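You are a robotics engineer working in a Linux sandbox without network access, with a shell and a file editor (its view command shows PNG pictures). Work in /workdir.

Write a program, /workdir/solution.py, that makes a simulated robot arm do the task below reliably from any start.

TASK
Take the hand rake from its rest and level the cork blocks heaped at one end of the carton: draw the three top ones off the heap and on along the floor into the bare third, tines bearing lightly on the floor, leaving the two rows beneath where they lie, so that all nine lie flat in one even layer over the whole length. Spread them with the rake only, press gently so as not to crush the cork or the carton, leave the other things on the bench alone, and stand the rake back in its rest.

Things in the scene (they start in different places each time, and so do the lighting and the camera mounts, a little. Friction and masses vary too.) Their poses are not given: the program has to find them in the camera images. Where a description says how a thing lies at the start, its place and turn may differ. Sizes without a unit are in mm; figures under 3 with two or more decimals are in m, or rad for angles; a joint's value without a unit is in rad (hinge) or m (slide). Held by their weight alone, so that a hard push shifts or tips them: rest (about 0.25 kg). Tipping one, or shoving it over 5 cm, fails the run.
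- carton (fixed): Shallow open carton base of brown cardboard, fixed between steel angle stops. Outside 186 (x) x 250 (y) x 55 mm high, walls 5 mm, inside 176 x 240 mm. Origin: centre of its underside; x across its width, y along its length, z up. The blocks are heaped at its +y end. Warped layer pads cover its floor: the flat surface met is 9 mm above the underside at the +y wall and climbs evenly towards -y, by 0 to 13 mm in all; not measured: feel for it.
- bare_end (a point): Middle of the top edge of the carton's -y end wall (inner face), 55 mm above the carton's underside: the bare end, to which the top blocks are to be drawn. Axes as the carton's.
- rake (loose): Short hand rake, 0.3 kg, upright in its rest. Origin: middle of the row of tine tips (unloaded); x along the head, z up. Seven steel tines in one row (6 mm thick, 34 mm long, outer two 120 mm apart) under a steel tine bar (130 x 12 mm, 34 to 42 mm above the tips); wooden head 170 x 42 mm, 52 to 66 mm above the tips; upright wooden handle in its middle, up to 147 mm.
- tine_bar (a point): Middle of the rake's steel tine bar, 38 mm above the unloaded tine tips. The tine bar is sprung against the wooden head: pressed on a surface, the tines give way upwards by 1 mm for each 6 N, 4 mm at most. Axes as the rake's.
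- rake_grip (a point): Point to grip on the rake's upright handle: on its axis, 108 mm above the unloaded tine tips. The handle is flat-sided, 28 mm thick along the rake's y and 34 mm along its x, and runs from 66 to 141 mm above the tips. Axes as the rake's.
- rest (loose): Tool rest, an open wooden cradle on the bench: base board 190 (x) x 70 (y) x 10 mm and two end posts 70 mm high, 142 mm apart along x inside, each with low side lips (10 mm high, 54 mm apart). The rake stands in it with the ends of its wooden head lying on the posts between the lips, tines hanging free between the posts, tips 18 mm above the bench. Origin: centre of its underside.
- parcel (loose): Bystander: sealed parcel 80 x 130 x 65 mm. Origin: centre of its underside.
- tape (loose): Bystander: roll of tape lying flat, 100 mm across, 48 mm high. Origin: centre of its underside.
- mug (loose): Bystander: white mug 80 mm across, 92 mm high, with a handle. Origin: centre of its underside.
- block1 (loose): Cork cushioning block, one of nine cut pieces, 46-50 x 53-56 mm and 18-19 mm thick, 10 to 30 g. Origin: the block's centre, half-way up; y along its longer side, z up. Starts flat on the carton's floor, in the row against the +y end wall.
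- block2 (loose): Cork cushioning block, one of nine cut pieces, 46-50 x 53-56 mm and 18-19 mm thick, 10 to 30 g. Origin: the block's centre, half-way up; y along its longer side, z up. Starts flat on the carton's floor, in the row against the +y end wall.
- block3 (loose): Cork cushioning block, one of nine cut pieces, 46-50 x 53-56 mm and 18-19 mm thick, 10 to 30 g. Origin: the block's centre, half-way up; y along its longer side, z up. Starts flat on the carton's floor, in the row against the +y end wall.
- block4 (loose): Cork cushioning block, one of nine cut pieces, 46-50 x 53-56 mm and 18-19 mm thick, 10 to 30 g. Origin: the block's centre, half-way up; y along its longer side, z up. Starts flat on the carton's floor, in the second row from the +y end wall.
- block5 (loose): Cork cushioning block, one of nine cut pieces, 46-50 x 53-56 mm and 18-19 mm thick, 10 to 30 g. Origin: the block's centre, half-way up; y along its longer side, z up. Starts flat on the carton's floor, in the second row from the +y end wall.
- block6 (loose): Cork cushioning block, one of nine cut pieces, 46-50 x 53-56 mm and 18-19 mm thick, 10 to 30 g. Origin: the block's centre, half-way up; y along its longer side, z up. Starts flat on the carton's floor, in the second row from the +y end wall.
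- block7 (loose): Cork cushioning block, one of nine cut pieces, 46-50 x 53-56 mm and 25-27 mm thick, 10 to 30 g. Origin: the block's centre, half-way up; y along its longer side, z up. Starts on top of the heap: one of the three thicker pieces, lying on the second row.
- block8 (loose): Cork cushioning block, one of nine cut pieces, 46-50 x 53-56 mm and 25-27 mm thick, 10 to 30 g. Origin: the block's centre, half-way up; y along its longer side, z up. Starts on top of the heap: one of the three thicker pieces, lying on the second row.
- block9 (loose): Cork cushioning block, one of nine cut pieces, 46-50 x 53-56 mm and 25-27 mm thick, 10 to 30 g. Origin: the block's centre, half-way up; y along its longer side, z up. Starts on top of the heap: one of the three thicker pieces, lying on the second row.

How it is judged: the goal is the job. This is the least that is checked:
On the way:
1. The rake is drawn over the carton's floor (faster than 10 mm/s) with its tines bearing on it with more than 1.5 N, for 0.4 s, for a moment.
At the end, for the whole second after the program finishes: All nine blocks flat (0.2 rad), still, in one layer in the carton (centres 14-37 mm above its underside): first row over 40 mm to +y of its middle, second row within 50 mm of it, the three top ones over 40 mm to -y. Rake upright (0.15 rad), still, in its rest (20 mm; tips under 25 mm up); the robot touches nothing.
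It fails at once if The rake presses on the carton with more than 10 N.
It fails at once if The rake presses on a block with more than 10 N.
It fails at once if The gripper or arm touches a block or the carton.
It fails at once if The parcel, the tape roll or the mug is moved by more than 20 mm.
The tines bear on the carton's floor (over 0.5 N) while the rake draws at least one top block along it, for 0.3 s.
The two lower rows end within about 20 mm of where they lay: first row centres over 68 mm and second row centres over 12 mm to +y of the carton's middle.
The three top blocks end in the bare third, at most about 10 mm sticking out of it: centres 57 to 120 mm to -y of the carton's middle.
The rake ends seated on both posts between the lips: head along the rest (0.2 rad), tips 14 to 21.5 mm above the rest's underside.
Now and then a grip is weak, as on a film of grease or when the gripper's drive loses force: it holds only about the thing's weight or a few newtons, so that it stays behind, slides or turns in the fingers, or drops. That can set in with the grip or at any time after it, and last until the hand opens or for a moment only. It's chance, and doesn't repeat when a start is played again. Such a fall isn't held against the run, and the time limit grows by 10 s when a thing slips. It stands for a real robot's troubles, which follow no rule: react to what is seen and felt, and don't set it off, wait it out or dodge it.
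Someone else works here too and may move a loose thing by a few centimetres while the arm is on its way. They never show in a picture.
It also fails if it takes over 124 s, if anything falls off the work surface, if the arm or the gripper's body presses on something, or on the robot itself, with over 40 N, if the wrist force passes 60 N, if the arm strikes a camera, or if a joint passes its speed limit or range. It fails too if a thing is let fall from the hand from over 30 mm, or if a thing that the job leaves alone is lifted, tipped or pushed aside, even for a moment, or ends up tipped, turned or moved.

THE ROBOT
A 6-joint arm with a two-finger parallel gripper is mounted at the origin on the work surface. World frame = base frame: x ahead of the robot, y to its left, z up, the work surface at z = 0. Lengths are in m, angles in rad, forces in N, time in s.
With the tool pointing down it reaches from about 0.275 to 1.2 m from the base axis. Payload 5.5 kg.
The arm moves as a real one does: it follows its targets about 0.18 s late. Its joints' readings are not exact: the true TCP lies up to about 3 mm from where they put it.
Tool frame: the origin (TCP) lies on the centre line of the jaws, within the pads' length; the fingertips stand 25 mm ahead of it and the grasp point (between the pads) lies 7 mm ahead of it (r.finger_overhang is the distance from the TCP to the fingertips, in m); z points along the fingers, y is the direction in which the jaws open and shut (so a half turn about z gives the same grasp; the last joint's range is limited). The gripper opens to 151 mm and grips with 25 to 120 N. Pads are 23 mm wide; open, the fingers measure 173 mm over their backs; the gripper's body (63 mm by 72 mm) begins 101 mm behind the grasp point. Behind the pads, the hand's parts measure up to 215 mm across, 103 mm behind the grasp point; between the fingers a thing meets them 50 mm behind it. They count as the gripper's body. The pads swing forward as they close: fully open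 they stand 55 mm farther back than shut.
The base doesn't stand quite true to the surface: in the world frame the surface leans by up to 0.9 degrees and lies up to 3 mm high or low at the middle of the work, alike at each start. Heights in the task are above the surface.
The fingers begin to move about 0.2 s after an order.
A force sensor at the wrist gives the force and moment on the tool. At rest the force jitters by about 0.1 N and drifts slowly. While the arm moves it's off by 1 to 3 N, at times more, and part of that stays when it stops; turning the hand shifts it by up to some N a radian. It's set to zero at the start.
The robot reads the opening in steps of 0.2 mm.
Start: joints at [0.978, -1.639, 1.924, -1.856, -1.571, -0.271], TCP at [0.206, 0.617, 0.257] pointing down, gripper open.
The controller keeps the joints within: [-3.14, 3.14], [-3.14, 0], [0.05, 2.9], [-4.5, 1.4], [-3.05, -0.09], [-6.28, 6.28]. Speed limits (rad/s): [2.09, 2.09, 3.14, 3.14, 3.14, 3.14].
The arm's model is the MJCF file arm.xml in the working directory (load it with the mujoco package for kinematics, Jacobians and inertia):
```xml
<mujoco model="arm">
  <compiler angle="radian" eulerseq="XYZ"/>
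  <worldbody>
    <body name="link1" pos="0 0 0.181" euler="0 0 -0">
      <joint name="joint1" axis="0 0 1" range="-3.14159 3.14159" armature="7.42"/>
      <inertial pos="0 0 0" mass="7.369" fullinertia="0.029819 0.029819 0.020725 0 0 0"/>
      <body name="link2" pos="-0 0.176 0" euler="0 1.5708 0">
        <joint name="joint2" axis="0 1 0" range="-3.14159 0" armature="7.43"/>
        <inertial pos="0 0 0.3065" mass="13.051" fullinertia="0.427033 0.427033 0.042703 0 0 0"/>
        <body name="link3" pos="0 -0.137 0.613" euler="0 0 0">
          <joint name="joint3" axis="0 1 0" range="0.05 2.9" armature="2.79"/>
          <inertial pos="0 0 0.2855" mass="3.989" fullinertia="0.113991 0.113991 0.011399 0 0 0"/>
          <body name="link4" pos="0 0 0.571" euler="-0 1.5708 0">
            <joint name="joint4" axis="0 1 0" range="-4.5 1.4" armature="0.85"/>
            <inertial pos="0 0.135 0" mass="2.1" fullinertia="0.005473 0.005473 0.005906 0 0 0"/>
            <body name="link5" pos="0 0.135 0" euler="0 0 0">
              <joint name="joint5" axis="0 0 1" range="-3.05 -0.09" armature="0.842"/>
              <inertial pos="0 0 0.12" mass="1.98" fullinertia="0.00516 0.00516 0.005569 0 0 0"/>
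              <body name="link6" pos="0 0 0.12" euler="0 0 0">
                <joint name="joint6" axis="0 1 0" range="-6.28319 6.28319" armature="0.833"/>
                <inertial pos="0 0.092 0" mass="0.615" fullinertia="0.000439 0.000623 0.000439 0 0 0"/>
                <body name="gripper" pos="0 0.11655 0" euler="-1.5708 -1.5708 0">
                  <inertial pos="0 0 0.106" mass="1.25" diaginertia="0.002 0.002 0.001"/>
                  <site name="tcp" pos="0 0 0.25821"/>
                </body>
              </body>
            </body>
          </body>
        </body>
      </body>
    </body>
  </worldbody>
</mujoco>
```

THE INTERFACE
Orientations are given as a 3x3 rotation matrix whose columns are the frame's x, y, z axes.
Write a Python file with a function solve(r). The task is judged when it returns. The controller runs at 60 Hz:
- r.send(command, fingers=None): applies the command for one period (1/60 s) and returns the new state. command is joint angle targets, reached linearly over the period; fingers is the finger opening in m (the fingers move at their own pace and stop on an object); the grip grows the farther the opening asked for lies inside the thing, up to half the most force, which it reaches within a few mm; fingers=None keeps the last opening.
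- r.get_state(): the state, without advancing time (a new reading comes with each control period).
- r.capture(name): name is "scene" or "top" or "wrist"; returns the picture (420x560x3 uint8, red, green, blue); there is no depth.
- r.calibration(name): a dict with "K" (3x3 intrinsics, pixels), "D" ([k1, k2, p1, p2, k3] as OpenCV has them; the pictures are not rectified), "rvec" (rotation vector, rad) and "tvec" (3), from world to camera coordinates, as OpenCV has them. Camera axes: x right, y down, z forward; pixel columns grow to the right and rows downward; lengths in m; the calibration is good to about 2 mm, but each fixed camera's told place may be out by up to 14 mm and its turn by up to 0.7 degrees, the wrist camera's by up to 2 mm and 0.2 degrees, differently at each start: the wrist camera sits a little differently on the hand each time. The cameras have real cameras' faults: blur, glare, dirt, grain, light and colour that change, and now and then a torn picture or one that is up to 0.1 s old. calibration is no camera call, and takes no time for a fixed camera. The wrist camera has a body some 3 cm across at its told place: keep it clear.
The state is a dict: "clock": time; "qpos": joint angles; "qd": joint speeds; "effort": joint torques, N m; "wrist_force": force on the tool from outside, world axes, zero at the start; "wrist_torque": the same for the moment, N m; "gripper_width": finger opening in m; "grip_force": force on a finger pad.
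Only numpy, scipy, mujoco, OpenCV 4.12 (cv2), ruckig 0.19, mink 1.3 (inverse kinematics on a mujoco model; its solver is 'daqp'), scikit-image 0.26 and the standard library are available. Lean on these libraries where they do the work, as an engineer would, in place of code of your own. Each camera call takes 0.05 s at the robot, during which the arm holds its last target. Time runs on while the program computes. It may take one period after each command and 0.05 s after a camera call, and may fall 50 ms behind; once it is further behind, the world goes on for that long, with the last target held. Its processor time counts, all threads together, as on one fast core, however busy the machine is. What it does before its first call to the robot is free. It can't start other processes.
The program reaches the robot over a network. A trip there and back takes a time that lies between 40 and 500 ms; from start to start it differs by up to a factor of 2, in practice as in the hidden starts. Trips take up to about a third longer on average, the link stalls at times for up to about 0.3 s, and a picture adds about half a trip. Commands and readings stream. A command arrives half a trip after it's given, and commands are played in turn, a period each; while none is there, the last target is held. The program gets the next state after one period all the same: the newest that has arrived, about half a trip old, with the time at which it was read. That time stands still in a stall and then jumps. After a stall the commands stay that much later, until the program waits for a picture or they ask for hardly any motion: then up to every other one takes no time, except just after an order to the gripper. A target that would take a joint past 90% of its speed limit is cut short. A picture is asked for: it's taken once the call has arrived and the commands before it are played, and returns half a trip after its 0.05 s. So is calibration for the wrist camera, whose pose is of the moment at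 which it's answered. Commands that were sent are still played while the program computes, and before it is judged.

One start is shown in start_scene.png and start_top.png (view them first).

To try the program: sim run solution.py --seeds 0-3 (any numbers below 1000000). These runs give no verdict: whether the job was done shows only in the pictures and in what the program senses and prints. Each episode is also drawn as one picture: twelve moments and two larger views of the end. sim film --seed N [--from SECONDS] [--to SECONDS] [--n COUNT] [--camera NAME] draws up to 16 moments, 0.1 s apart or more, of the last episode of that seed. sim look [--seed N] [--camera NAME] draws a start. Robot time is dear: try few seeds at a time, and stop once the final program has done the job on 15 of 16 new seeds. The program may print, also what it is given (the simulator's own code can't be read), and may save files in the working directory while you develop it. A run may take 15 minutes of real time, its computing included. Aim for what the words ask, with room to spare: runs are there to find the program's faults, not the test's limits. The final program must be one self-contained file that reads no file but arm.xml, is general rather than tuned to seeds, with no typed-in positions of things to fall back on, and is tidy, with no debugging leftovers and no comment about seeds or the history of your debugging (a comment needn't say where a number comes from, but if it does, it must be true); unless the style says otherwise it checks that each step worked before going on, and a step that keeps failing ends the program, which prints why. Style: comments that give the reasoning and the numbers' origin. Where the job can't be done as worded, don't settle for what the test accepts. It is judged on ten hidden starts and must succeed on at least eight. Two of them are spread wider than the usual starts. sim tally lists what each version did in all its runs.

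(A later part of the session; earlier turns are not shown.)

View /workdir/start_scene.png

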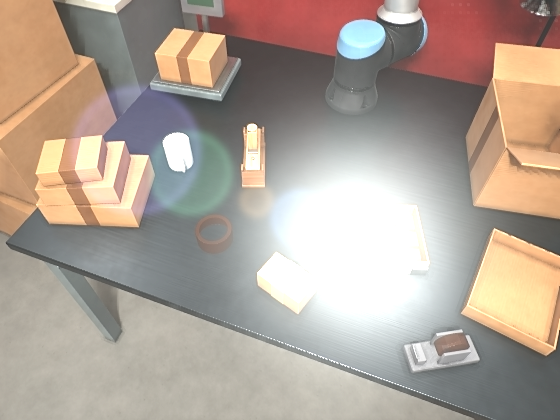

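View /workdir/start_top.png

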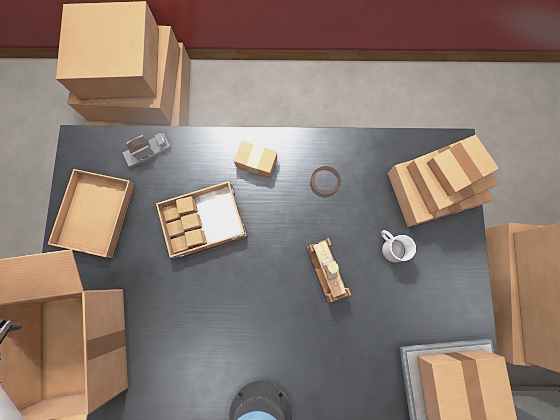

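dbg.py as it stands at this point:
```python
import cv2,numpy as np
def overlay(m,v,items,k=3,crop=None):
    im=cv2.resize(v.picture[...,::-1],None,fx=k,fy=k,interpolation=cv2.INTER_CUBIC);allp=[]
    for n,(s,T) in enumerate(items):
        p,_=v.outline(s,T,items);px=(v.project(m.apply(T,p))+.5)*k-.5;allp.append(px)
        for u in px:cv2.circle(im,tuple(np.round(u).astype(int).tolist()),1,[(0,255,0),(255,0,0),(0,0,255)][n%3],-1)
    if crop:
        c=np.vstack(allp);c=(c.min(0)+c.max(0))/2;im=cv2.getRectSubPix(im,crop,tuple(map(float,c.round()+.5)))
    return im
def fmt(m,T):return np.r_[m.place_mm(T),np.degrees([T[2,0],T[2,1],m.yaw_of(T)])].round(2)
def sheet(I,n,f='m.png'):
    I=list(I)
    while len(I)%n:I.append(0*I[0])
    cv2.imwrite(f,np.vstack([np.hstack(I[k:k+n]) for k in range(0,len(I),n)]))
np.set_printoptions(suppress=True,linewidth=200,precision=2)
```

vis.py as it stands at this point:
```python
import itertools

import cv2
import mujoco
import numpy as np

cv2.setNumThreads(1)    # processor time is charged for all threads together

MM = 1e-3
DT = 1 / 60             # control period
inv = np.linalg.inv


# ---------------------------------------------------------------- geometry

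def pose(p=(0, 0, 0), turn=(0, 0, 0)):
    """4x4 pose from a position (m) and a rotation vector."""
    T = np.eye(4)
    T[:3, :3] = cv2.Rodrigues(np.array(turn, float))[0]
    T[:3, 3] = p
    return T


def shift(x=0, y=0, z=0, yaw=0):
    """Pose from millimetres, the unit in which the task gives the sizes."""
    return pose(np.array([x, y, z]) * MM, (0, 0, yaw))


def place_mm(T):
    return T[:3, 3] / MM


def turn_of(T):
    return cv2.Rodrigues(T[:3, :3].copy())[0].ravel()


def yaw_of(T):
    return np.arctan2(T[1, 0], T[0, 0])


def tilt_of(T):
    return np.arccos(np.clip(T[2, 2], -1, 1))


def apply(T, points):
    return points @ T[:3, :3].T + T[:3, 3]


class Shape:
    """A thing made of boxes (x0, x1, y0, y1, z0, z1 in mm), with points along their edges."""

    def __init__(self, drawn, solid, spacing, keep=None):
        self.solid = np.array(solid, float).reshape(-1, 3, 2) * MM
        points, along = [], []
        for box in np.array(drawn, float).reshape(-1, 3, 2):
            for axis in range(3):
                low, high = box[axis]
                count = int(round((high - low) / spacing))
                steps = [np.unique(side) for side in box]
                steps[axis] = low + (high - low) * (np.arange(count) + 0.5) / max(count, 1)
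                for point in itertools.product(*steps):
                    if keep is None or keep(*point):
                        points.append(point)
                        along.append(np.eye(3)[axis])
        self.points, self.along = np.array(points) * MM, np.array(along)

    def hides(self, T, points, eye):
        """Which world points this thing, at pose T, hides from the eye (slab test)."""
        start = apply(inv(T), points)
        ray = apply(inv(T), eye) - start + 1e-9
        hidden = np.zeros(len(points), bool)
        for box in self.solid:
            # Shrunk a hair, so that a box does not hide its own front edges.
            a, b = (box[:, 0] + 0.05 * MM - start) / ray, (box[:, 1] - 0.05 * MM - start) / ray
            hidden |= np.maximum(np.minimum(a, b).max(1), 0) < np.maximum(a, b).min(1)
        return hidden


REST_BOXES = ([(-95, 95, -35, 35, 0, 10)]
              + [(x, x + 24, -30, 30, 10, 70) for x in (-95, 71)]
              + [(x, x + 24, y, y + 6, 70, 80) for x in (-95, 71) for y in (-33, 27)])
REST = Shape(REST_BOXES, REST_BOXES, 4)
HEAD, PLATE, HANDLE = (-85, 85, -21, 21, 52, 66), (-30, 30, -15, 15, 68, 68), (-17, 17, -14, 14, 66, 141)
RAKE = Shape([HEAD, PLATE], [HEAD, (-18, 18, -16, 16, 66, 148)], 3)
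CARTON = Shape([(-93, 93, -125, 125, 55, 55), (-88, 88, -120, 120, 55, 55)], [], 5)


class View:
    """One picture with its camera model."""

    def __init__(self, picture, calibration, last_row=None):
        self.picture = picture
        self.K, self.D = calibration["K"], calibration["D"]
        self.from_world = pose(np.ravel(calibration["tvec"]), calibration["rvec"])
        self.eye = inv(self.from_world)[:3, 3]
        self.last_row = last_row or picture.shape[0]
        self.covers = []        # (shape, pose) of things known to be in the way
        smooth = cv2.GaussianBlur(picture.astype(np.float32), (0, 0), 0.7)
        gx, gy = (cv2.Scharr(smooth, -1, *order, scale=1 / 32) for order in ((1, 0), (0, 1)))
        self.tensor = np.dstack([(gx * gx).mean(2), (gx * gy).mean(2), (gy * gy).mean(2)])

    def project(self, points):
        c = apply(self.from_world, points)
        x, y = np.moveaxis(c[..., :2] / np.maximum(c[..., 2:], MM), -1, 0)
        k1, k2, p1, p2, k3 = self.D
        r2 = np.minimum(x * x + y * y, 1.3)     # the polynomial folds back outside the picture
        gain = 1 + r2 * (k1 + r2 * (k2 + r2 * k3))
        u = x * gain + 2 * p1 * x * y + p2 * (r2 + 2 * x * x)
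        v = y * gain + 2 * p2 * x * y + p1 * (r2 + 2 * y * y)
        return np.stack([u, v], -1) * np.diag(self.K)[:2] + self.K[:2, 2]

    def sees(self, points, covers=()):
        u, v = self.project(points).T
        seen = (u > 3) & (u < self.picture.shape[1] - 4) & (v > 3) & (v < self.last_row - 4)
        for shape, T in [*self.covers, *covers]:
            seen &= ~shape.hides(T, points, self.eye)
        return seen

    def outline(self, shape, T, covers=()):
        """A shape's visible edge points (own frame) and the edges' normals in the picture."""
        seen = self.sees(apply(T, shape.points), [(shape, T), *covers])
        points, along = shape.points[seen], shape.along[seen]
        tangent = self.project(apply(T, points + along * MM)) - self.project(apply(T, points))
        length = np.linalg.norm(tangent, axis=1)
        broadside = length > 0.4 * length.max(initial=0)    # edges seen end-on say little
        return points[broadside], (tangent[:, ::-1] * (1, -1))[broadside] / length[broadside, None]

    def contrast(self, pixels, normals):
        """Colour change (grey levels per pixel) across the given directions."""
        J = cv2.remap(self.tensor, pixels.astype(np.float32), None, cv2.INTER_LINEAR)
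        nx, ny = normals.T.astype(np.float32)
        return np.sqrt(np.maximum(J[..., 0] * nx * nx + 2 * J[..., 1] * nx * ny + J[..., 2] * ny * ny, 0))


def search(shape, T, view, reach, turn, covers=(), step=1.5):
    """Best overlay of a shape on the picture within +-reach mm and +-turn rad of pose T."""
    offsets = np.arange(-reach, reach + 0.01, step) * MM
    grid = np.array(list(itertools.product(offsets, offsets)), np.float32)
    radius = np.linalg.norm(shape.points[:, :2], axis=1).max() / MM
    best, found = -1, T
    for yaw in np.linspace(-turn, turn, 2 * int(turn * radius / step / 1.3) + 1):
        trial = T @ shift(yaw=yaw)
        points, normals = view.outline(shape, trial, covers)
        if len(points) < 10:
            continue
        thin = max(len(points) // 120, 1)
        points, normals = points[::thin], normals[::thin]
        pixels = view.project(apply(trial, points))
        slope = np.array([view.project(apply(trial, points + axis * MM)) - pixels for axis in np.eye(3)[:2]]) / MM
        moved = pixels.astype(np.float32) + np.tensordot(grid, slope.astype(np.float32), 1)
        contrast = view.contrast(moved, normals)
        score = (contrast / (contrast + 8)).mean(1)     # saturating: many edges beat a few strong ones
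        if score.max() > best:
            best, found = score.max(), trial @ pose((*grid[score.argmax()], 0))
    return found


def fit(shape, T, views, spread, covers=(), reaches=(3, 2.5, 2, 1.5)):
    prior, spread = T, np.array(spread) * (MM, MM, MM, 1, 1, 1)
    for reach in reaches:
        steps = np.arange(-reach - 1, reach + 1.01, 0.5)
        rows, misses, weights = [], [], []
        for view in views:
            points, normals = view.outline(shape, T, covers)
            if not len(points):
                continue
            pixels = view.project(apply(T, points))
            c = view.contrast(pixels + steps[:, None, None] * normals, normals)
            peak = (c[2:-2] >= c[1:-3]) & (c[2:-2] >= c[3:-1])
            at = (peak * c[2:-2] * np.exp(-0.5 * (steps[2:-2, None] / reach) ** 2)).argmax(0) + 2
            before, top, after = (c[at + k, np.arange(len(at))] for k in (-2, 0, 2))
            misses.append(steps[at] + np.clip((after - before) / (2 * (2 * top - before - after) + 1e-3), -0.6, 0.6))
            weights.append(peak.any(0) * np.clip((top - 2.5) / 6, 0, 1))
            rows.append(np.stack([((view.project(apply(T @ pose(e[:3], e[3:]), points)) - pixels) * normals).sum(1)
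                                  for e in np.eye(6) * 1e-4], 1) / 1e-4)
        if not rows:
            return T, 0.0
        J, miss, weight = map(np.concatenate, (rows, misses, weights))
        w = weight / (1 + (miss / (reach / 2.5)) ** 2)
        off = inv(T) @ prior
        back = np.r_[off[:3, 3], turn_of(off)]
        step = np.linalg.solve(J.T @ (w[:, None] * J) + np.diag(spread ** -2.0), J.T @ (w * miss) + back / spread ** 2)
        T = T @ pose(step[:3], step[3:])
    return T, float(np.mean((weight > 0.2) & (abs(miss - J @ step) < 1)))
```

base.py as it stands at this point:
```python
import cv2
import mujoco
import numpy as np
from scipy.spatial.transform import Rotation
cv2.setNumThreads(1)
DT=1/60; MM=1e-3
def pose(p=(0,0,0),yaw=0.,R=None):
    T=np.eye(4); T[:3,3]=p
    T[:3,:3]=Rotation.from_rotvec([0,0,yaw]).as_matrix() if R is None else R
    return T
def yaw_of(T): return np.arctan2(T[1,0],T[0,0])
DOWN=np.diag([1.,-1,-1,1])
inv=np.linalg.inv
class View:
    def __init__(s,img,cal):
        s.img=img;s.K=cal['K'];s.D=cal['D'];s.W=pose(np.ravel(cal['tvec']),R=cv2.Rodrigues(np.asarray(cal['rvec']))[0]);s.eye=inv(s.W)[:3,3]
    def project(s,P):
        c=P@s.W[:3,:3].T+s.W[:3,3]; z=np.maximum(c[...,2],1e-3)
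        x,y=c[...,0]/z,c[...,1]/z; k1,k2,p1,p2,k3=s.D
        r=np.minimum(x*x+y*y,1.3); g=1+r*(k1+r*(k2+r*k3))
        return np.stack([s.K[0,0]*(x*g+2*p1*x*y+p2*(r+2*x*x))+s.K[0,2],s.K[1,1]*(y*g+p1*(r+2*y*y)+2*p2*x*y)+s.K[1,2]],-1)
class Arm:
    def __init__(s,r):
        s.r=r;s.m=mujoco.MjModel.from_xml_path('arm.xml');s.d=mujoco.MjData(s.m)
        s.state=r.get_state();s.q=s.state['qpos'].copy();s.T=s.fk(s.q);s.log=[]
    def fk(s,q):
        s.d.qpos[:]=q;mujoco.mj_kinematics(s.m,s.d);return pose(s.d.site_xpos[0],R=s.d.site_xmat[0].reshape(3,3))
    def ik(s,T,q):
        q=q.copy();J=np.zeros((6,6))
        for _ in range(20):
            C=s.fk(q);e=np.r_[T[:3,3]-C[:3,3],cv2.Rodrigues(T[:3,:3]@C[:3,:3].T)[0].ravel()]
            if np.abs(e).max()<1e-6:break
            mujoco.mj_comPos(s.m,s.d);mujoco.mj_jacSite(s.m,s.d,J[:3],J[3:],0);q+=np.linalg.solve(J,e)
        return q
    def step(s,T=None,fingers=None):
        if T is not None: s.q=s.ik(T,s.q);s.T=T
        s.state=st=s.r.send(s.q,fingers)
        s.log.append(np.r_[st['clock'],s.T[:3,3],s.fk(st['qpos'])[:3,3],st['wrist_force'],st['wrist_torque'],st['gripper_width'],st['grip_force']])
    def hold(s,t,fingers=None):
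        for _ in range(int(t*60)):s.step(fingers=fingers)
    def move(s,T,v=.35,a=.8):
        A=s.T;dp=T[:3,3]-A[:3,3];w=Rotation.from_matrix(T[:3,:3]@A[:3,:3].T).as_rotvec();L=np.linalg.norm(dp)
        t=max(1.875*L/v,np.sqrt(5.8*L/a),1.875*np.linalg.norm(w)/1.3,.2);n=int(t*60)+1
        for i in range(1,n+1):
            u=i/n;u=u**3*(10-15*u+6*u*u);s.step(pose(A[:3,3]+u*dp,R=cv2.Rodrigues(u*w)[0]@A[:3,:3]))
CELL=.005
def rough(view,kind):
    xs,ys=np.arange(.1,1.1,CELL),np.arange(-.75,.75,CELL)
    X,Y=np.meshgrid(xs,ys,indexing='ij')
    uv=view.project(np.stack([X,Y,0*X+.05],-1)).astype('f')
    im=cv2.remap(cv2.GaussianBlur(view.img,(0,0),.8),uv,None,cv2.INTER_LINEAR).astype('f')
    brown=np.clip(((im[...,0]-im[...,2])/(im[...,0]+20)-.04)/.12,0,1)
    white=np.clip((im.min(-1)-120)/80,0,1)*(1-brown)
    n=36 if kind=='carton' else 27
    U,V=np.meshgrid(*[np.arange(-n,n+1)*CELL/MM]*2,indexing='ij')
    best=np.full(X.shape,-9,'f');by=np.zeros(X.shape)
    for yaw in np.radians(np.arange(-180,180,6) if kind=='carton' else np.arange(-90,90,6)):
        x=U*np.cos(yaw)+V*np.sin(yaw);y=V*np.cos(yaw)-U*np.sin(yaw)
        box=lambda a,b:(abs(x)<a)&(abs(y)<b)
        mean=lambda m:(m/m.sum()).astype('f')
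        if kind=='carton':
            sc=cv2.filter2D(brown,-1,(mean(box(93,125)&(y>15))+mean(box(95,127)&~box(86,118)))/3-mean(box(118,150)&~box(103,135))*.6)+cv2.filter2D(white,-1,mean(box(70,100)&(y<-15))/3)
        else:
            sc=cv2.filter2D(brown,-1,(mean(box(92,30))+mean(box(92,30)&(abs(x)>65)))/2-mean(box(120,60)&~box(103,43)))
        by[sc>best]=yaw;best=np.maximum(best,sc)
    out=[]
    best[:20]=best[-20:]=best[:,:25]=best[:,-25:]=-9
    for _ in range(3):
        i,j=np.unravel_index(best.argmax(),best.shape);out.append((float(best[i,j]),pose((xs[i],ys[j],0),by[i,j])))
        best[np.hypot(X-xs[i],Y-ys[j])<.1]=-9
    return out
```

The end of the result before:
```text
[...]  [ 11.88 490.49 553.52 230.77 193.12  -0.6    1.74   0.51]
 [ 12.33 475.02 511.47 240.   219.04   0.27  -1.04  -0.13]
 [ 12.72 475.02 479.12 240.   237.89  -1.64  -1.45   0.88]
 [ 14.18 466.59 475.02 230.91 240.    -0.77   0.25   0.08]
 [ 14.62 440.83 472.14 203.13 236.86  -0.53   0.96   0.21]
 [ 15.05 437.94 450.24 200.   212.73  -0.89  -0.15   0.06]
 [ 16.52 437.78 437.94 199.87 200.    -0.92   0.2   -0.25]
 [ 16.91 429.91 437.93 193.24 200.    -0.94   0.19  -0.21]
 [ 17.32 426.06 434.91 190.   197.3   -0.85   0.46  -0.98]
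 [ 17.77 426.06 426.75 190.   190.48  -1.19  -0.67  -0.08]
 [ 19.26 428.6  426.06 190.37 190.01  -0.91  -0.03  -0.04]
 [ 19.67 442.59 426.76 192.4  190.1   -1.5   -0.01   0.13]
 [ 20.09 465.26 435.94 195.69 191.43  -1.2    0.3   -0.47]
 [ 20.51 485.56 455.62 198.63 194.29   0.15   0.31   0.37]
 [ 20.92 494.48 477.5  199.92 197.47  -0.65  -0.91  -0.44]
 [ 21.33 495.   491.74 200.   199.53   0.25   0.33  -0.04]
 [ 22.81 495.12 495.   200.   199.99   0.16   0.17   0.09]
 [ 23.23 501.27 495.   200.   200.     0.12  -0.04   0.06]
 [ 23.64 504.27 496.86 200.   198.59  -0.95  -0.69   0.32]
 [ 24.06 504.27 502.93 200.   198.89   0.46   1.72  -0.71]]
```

```bash
cd /workdir; python - <<'E'
s=open('vis.py').read()
s=s.replace("(x, x + 24, -30, 30, 10, 70) for x in (-95, 71)","(x, x + 21.5, -32, 32, 10, 70) for x in (-92.5, 71)").replace("(x, x + 24, y, y + 6, 70, 80) for x in (-95, 71)","(x, x + 21.5, y, y + 6, 70, 80) for x in (-92.5, 71)")
s=s.replace("(-85, 85, -21, 21, 52, 66), (-30, 30, -15, 15, 68, 68)","(-84.5, 84.5, -20.5, 20.5, 53, 65), (-30, 30, -15, 15, 70, 70)")
open('vis.py','w').write(s)
b=open('base.py').read()
b=b[b.index('class Arm'):].replace('pose(','pose0(')
open('p2.py','w').write(s+'''
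from scipy.spatial.transform import Rotation
import pickle
DOWN=np.diag([1.,-1,-1,1])
def pose0(p=(0,0,0),yaw=0.,R=None):
    T=pose(p,(0,0,yaw))
    if R is not None:T[:3,:3]=R
    return T
'''+b+'''
def locate(sh,T,v,reach,turn,cv=()):
    T=search(sh,T,v,reach,turn,cv,2)
    return max((fit(sh,search(sh,T@shift(z=z),v,6,.02,cv),[v],(9,9,4,.01,.01,.1),cv) for z in(-4,0,4)),key=lambda x:x[1])
def solve(r):
    arm=Arm(r);shots=[]
    try: run(r,arm,shots)
    finally: pickle.dump((shots,np.array(arm.log)),open('data/p2_%d.pkl'%(shots[0][1].sum()),'wb'))
def run(r,arm,shots):
    def shot(tag,c='wrist'):
        if c=='wrist':arm.hold(.4)
        im=r.capture(c);cal=r.calibration(c);arm.step();shots.append((tag,im,cal,arm.state));return View(im,cal,240)
    def say(*a):print(round(arm.state['clock'],1),len(arm.log),*a)
    def F(n):return np.mean([x[9] for x in arm.log[-n:]])
    top=shot('top','top');C=rough(top,'carton')[0][1];S=rough(top,'rest')[0][1]
    arm.move(shift(z=80)@arm.T)
    arm.move(C@shift(-40,0,300)@DOWN,.6,1.2);arm.move(C@shift(-55,0,220)@DOWN);C,q=locate(CARTON,C,shot('c'),30,.1);say(place_mm(C),q)
    arm.move(S@shift(-50,0,230)@DOWN);v=shot('r');K,q=locate(RAKE,S@shift(z=18),v,40,.15);say(place_mm(K),q)
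    S,q=locate(REST,K@shift(z=-18),v,10,.1,[(RAKE,K)]);say(place_mm(S),q)
    G=shift(z=115)@DOWN
    arm.step(fingers=.07);arm.move(K@shift(z=75)@G);shot('pre');arm.move(K@G);shot('at');arm.hold(1.5,.018);say(arm.state)
    arm.move(K@shift(z=100)@G);shot('held')
    def feel(y,z):
        arm.move(C@shift(0,y,z)@G);arm.hold(1);f0=F(15)
        while z>2:
            zm=place_mm(inv(C)@arm.fk(arm.state['qpos'])@inv(G))[2]
            if F(3)-f0>1.2:break
            z=min(z,max(z-2*DT,zm-.8));arm.step(C@shift(0,y,z)@G)
        z=zm-.35;arm.step(C@shift(0,y,z)@G);arm.hold(1);f=F(15)-f0;say('felt',y,zm,f);return z+f/6
    arm.move(C@shift(0,-18,118)@G);shot('over');a=feel(-18,22);arm.move(C@shift(0,-18,a+8)@G);b=feel(-80,a+5);sl=(b-a)/62;fl=lambda y:a+sl*(-18-y);say(a,b,sl*240,fl(120))
    arm.move(C@shift(0,-80,75)@G);arm.move(C@shift(0,88,75)@G);arm.move(C@shift(0,88,fl(88)+24)@G,.1);shot('behind')
    say('stroke');arm.move(C@shift(0,-14,fl(-14)+22)@G,.1);shot('pushed')
    arm.move(C@shift(0,-10,fl(-14)+22)@G);arm.move(C@shift(0,-10,80)@G);arm.move(C@shift(-55,110,100)@G);shot('look')
    arm.move(C@shift(0,-9,80)@G);z=feel(-9,fl(-9)+2);say('draw')
    arm.move(C@shift(0,-52,z-.6+sl*43)@G,.03);arm.hold(1);arm.move(C@shift(0,-48,z+8)@G);arm.move(C@shift(0,-48,80)@G);arm.move(C@shift(-55,130,110)@G);shot('look')
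    arm.move(S@shift(-55,95,120)@G);shot('rest');arm.move(S@shift(0,0,110)@G);shot('rest');arm.move(S@shift(0,0,22)@G,.1);arm.move(S@shift(0,0,18)@G,.004);arm.hold(1.2,.07);arm.move(S@shift(0,0,110)@G)
''')
E
cat >> dbg.py <<'E'
def plot(t,series,f='g.png',w=1800,h=220):
    out=[]
    for name,Y in series:
        Y=np.array(Y).reshape(len(t),-1);im=np.full((h,w,3),255,np.uint8);lo,hi=Y.min(),Y.max()+1e-6
        X=(50+(t-t[0])/(t[-1]-t[0])*(w-60));py=lambda y:h-15-(y-lo)/(hi-lo)*(h-30)
        for g in np.linspace(lo,hi,5):cv2.line(im,(50,int(py(g))),(w,int(py(g))),(220,)*3);cv2.putText(im,'%.2f'%g,(0,int(py(g))+4),0,.4,(0,0,0))
        for g in np.arange(np.ceil(t[0]),t[-1],max(1,int((t[-1]-t[0])/30))):
            x=int(np.interp(g,[t[0],t[-1]],[50,w-10]));cv2.line(im,(x,0),(x,h),(230,)*3);cv2.putText(im,'%d'%g,(x,h-2),0,.4,(0,0,0))
        for k in range(Y.shape[1]):cv2.polylines(im,[np.c_[X,py(Y[:,k])].astype(np.int32)],False,[(0,0,220),(0,160,0),(220,0,0)][k%3])
        cv2.putText(im,name,(60,14),0,.5,(0,0,0));out.append(im)
    cv2.imwrite(f,np.vstack(out))
E
sim run p2.py --seeds 2; python - <<'E'
import pickle,glob
from dbg import *
s,l=pickle.load(open(glob.glob('data/p2*')[0],'rb'));sheet([x[1][...,::-1] for x in s[1:]],3)
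l=l[l[:,0]>13];plot(l[:,0],[('z',l[:,[3,6]]*1e3),('fz',l[:,9]),('fxy',l[:,7:9]),('tq',l[:,10:13]),('w',np.minimum(l[:,13]*1e3,32)),('g',l[:,14])])
E
```

View /workdir/m.png

View /workdir/g.png

```text
seed 2: stopped at 0.41 s: the program stopped with an error, or used up its computing time (0.41 s)
  peaks (forces smoothed over 0.04 s; joint_speed as a share of its limit): {'wrist_N': 0.03, 'joint_speed': 0.0}
  printed:
    Traceback (most recent call last):
      File "/workdir/p2.py", line 249, in solve
        try: run(r,arm,shots)
             ~~~^^^^^^^^^^^^^
      File "/workdir/p2.py", line 257, in run
        top=shot('top','top');C=rough(top,'carton')[0][1];S=rough(top,'rest')[0][1]
                                ~~~~~^^^^^^^^^^^^^^
      File "/workdir/p2.py", line 222, in rough
        im=cv2.remap(cv2.GaussianBlur(view.img,(0,0),.8),uv,None,cv2.INTER_LINEAR).astype('f')
                                      ^^^^^^^^
    AttributeError: 'View' object has no attribute 'img'
1 run
Traceback (most recent call last):
  File "<stdin>", line 3, in <module>
  File "/workdir/dbg.py", line 14, in sheet
    cv2.imwrite(f,np.vstack([np.hstack(I[k:k+n]) for k in range(0,len(I),n)]))
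                  ~~~~~~~~~^^^^^^^^^^^^^^^^^^^^^^^^^^^^^^^^^^^^^^^^^^^^^^^^^^
ValueError: need at least one array to concatenate
```

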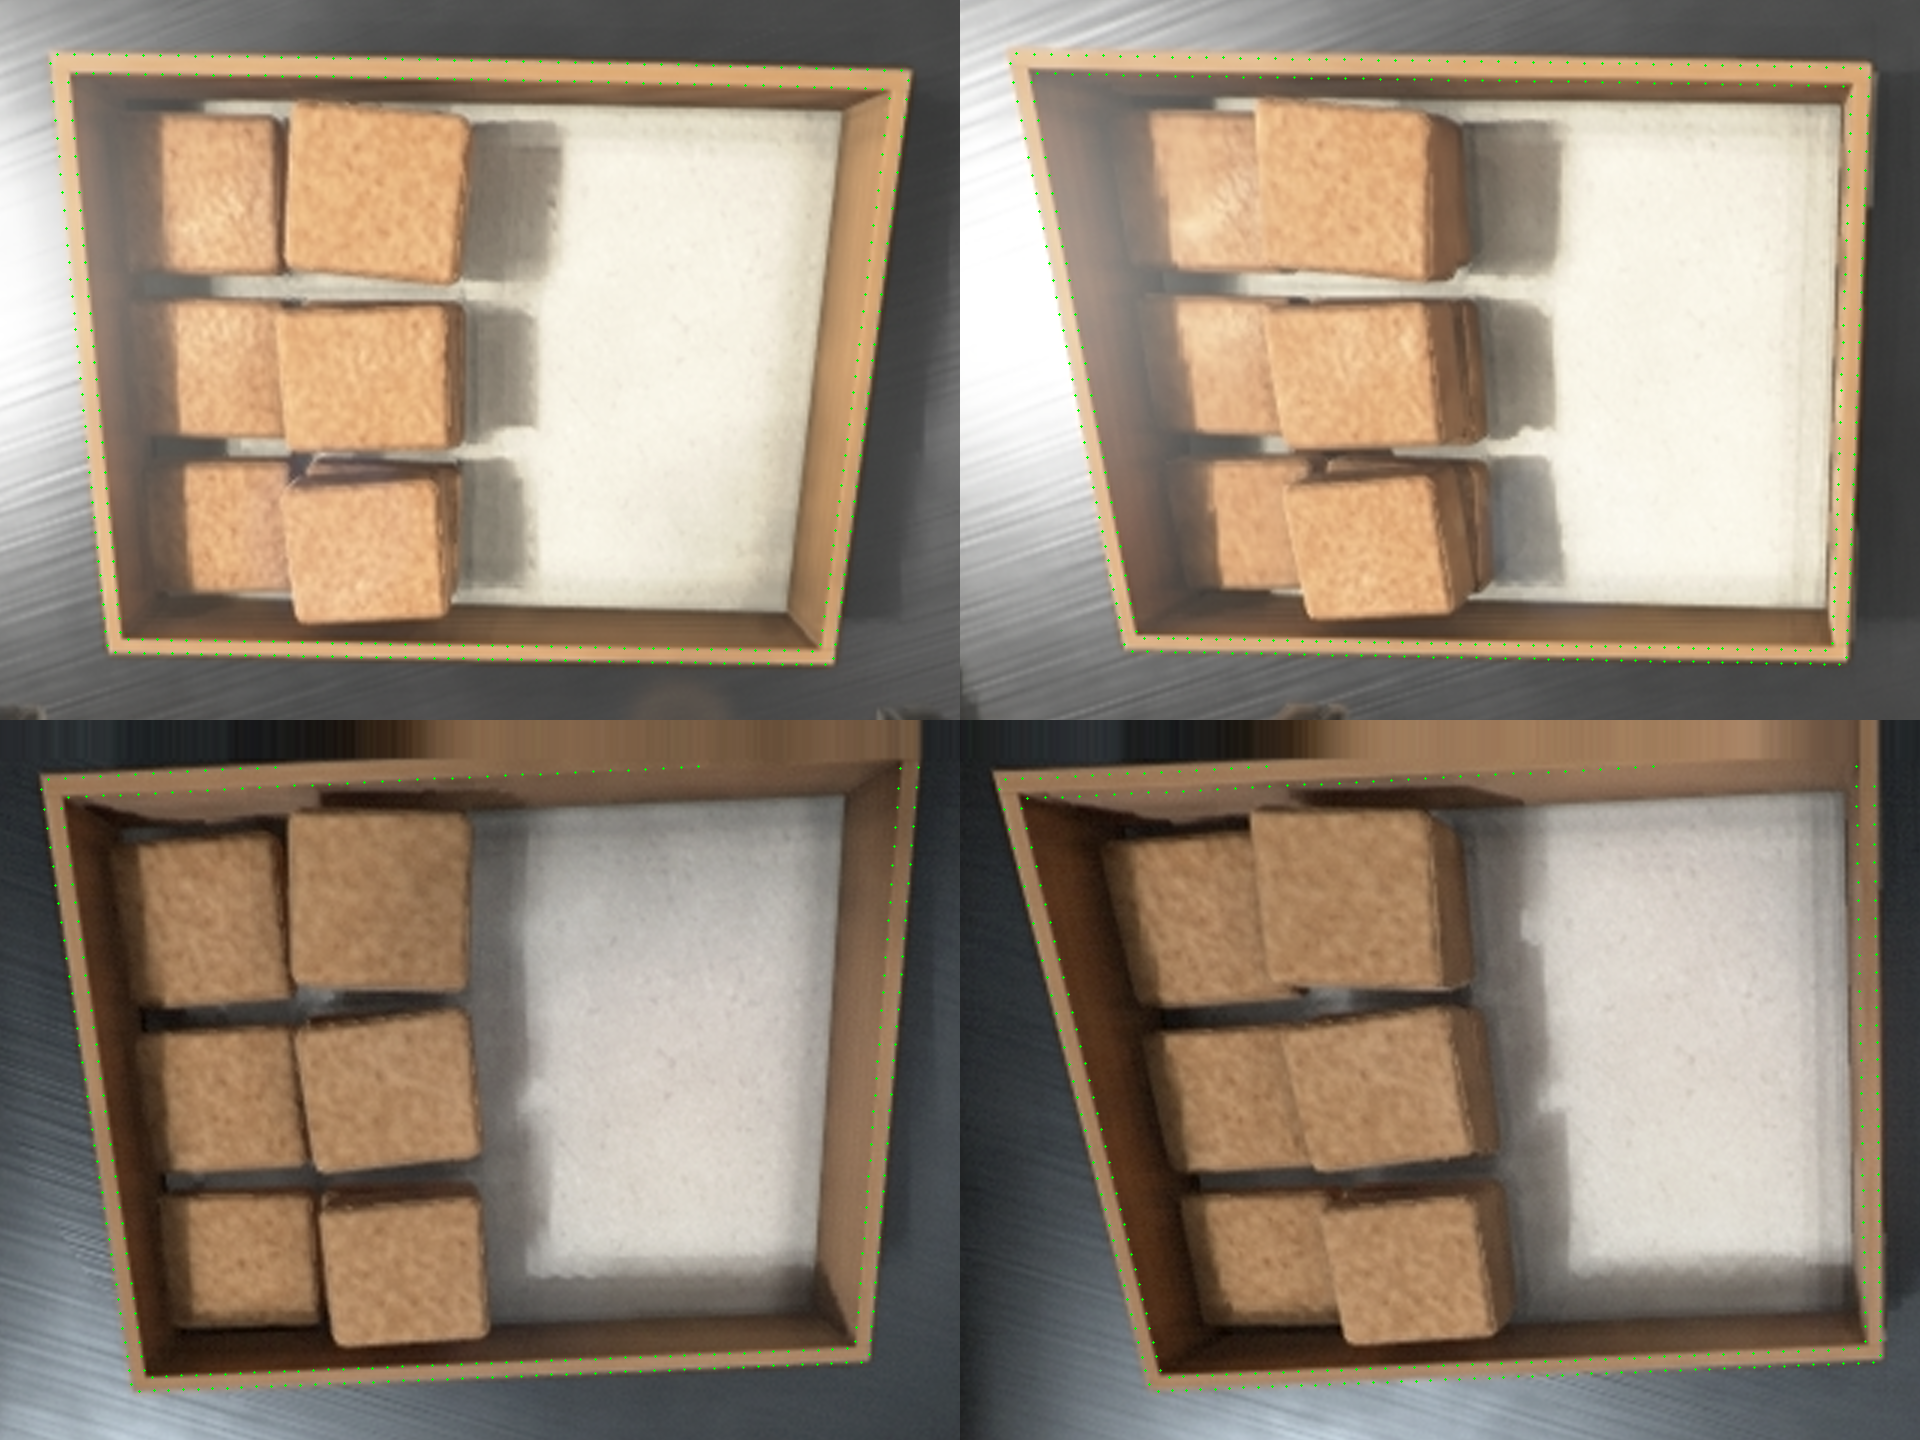

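```text
The path /workdir/g.png does not exist. Please provide a valid path.
```

```bash
cd /workdir; rm data/p2*; sed -i 's/view\.img/view.picture/' p2.py; sim run p2.py --seeds 2; python - <<'E'
import pickle,glob
from dbg import *
s,l=pickle.load(open(glob.glob('data/p2*')[0],'rb'));sheet([x[1][...,::-1] for x in s[1:]],3)
l=l[l[:,0]>13];plot(l[:,0],[('z',l[:,[3,6]]*1e3),('fz',l[:,9]),('fxy',l[:,7:9]),('tq',l[:,10:13]),('w',np.minimum(l[:,13]*1e3,32)),('g',l[:,14])])
E
```

View /workdir/m.png

View /workdir/g.png

```text
seed 2: ran (65.67 s, 0.53 s of it while the program computed)
  peaks (forces smoothed over 0.04 s; joint_speed as a share of its limit): {'wrist_N': 6.58, 'joint_speed': 0.36}
  printed:
    5.6 255 [541.180266   222.34301086   4.0149689 ] 0.9941176470588236
    9.3 437 [ 604.7419328  -246.93986353   20.13551409] 0.9295774647887324
    9.3 437 [ 603.07753052 -246.73835609    1.95331769] 0.9339622641509434
    14.4 658 {'clock': 14.3833, 'qpos': array([-0.65718208, -1.54642591,  2.06583429, -2.08899371, -1.57108941,
           -0.67515974]), 'qd': array([-0.0013059 , -0.00304922,  0.00183181,  0.00464806, -0.00220942,
           -0.00111038]), 'effort': array([ 1.50607810e-01, -4.24526823e+01, -4.11870799e+01, -4.17525827e+00,
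            2.43782111e-01,  6.41308840e-03]), 'wrist_force': array([-0.43067937, -0.76702386,  3.73414198]), 'wrist_torque': array([-0.13324954,  0.1659415 ,  0.00094274]), 'grip_force': 60.09113430976868, 'gripper_width': 0.026410000000000003}
    26.4 1301 felt -18 15.233745221736886 3.3292422469152094
    31.3 1593 felt -80 17.238163784309688 3.2393447145367715
    31.3 1593 15.438618929556087 17.428054570065814 7.701041189069913 11.010520245840887
    34.9 1768 stroke
    45.9 2344 felt -9 15.027369256580949 3.019367456679664
    45.9 2344 draw
seed 2 drawn, picture: /workdir/pics/film_8_2.png
1 run
```

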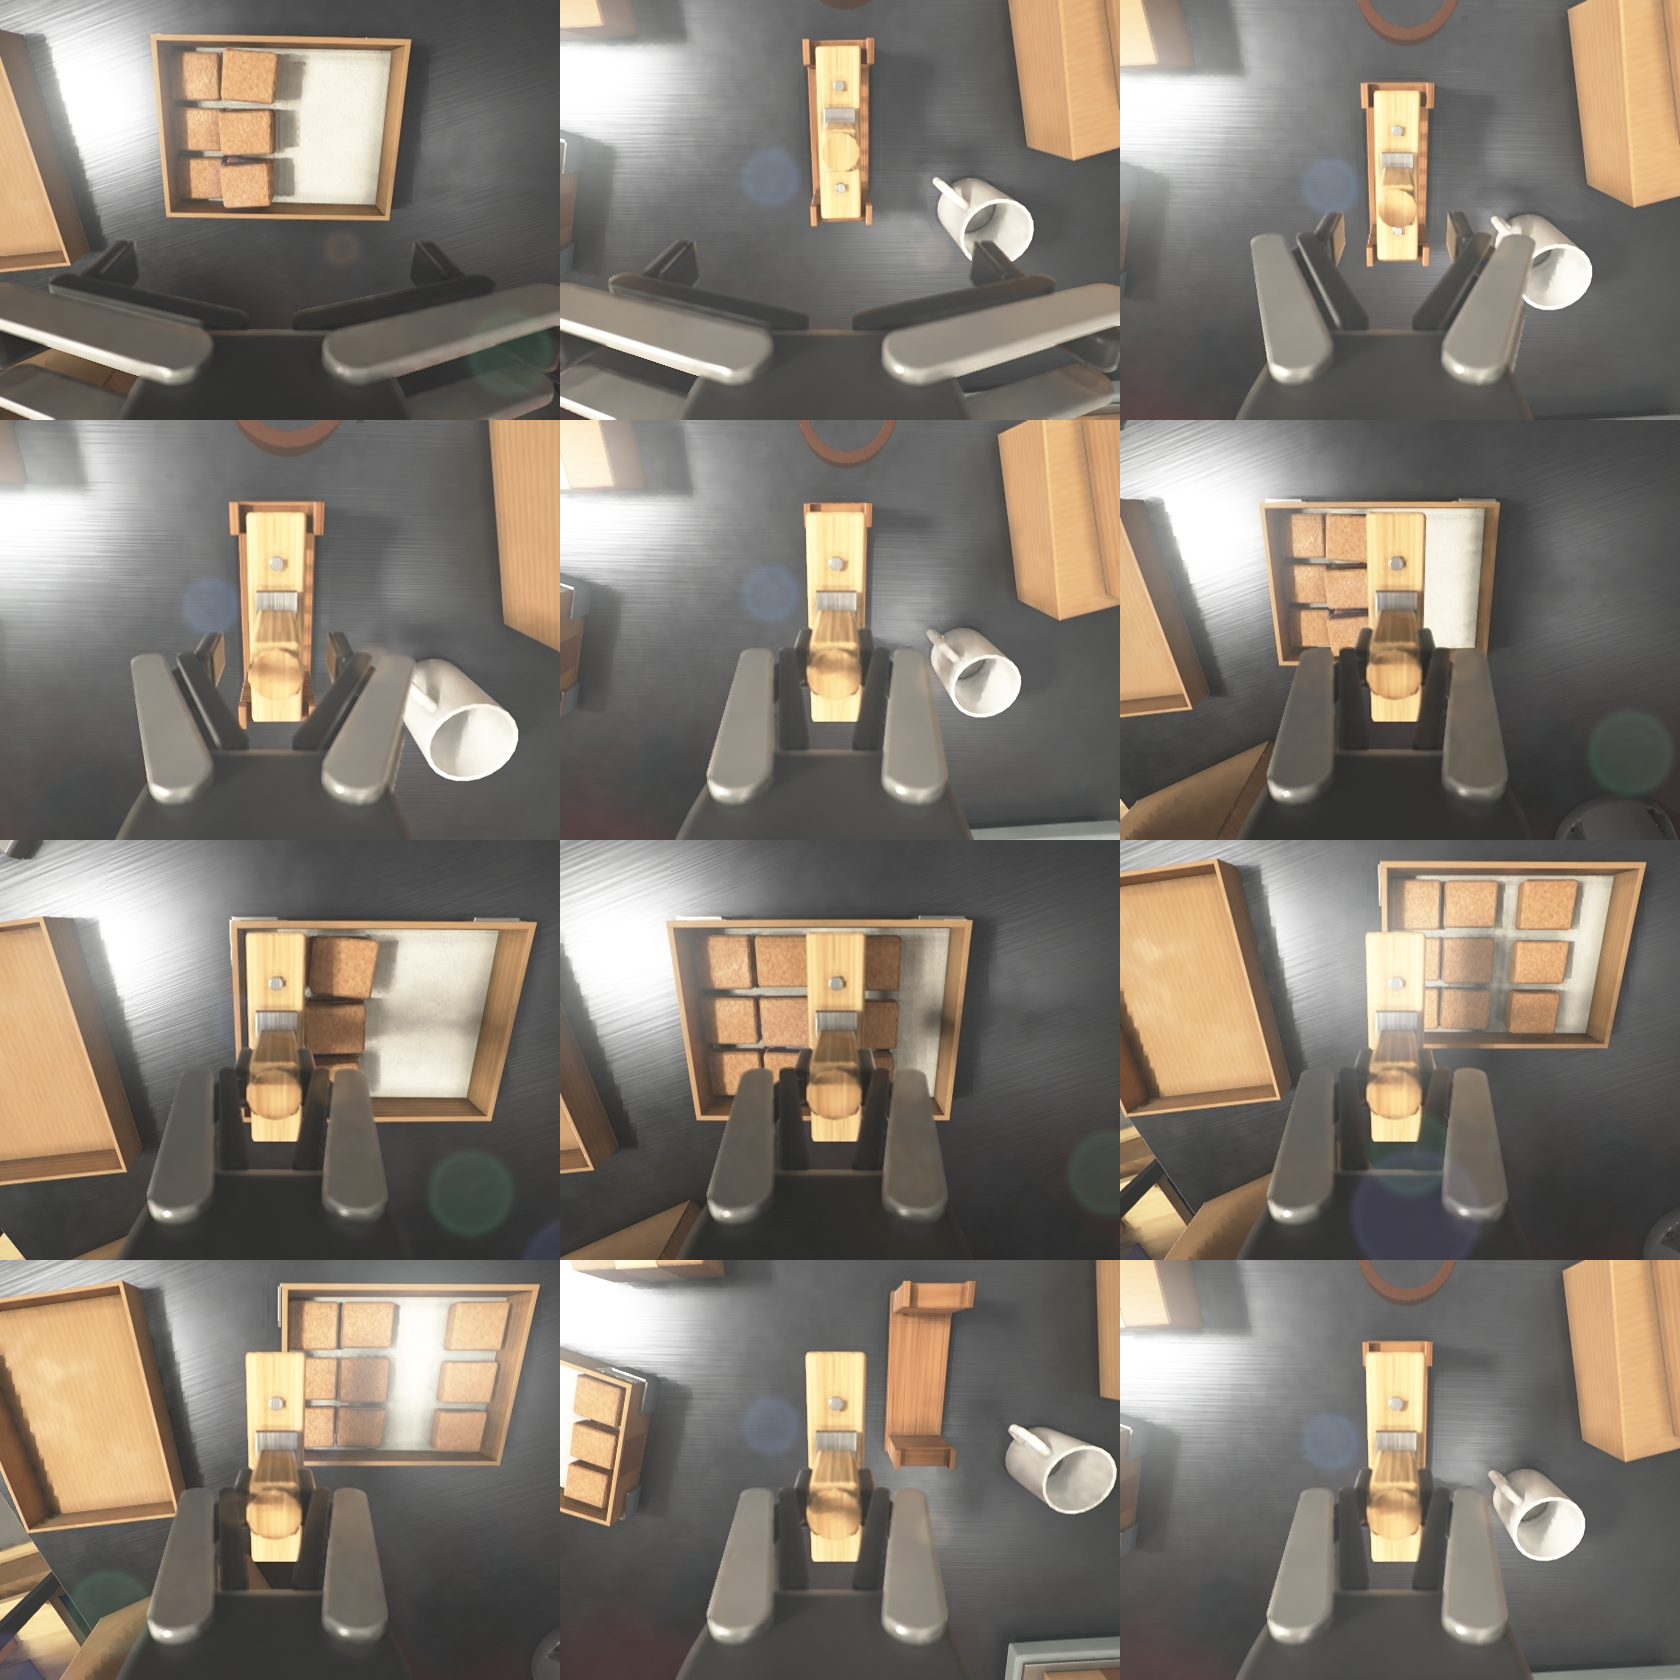

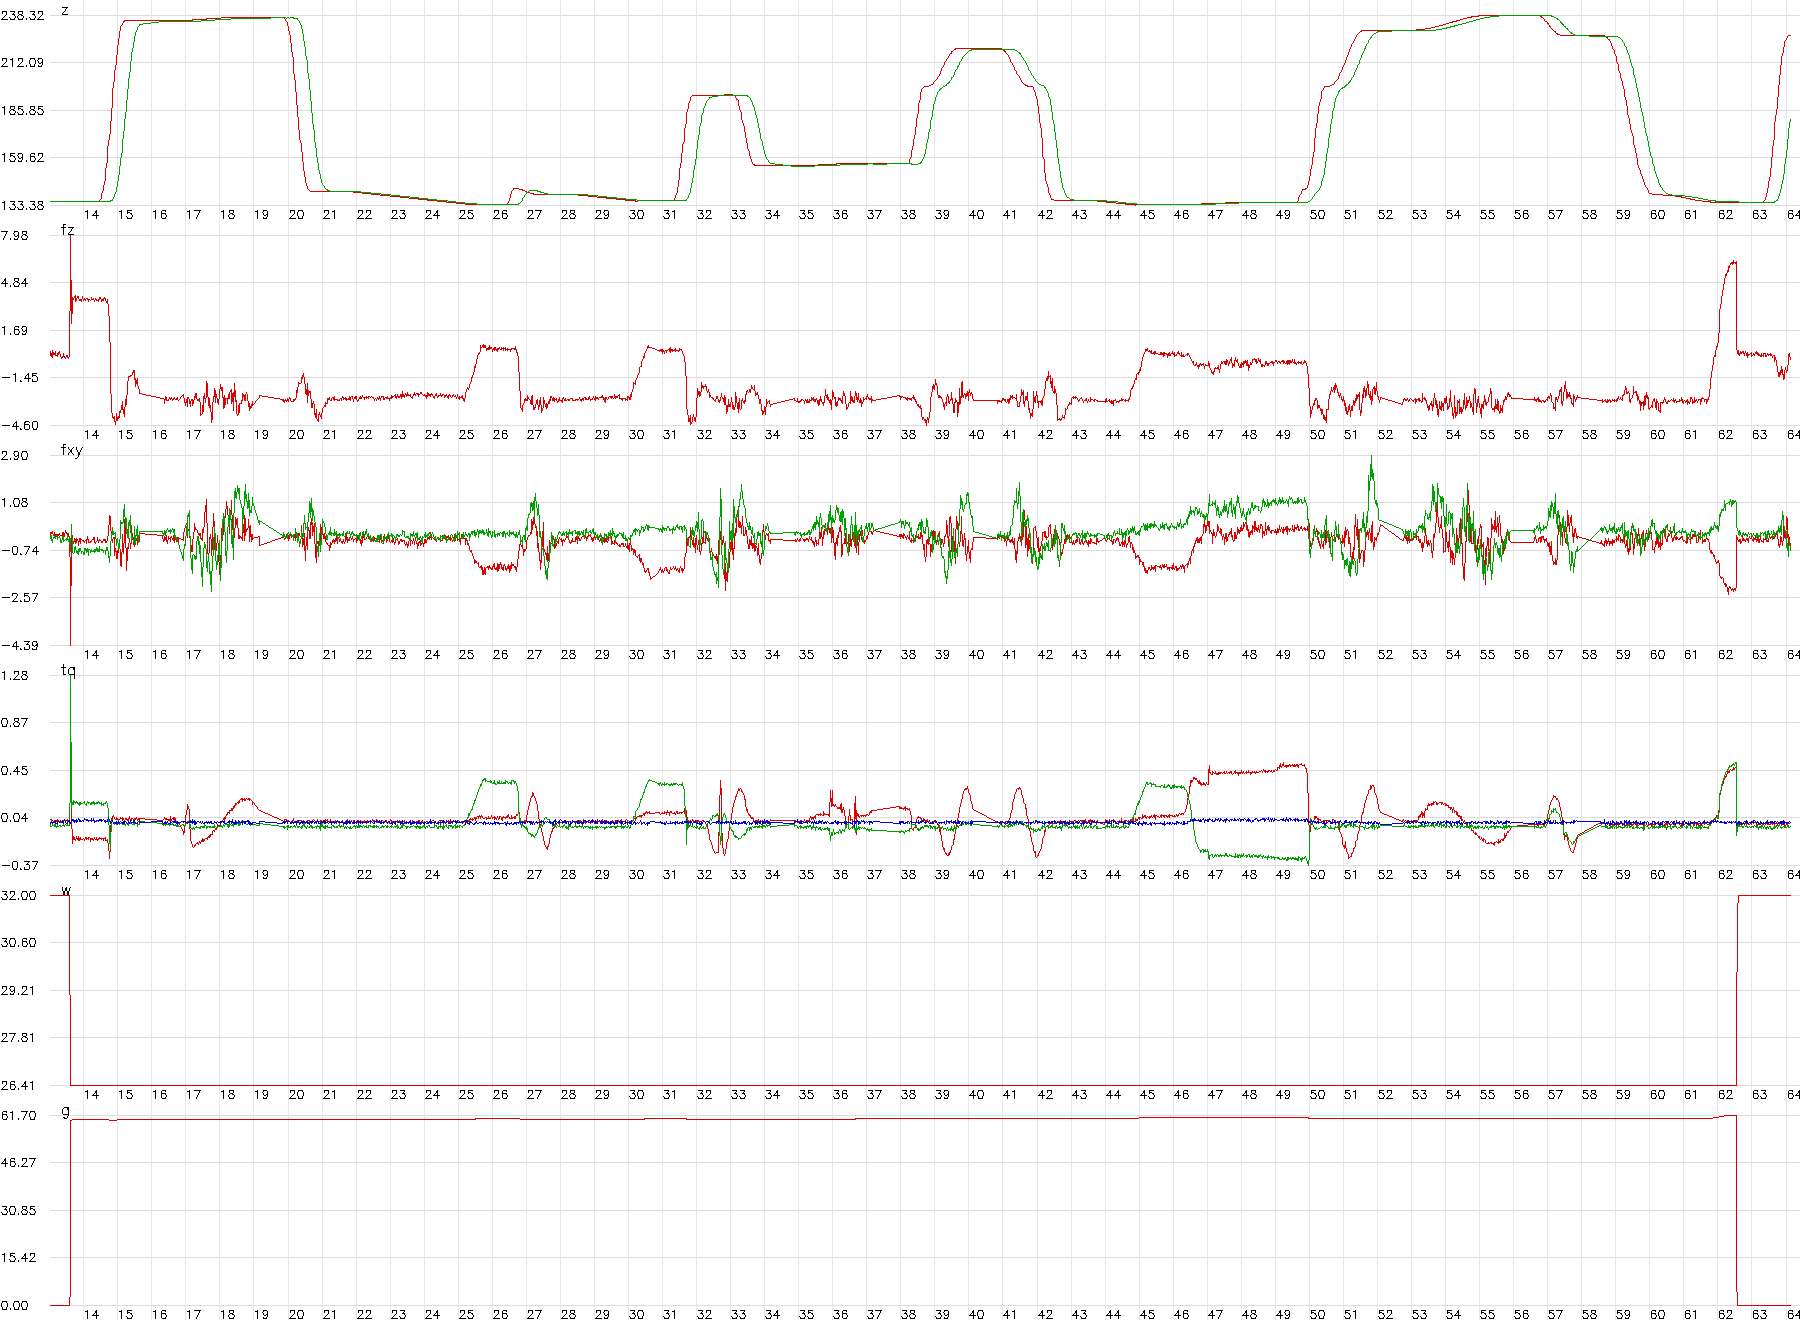

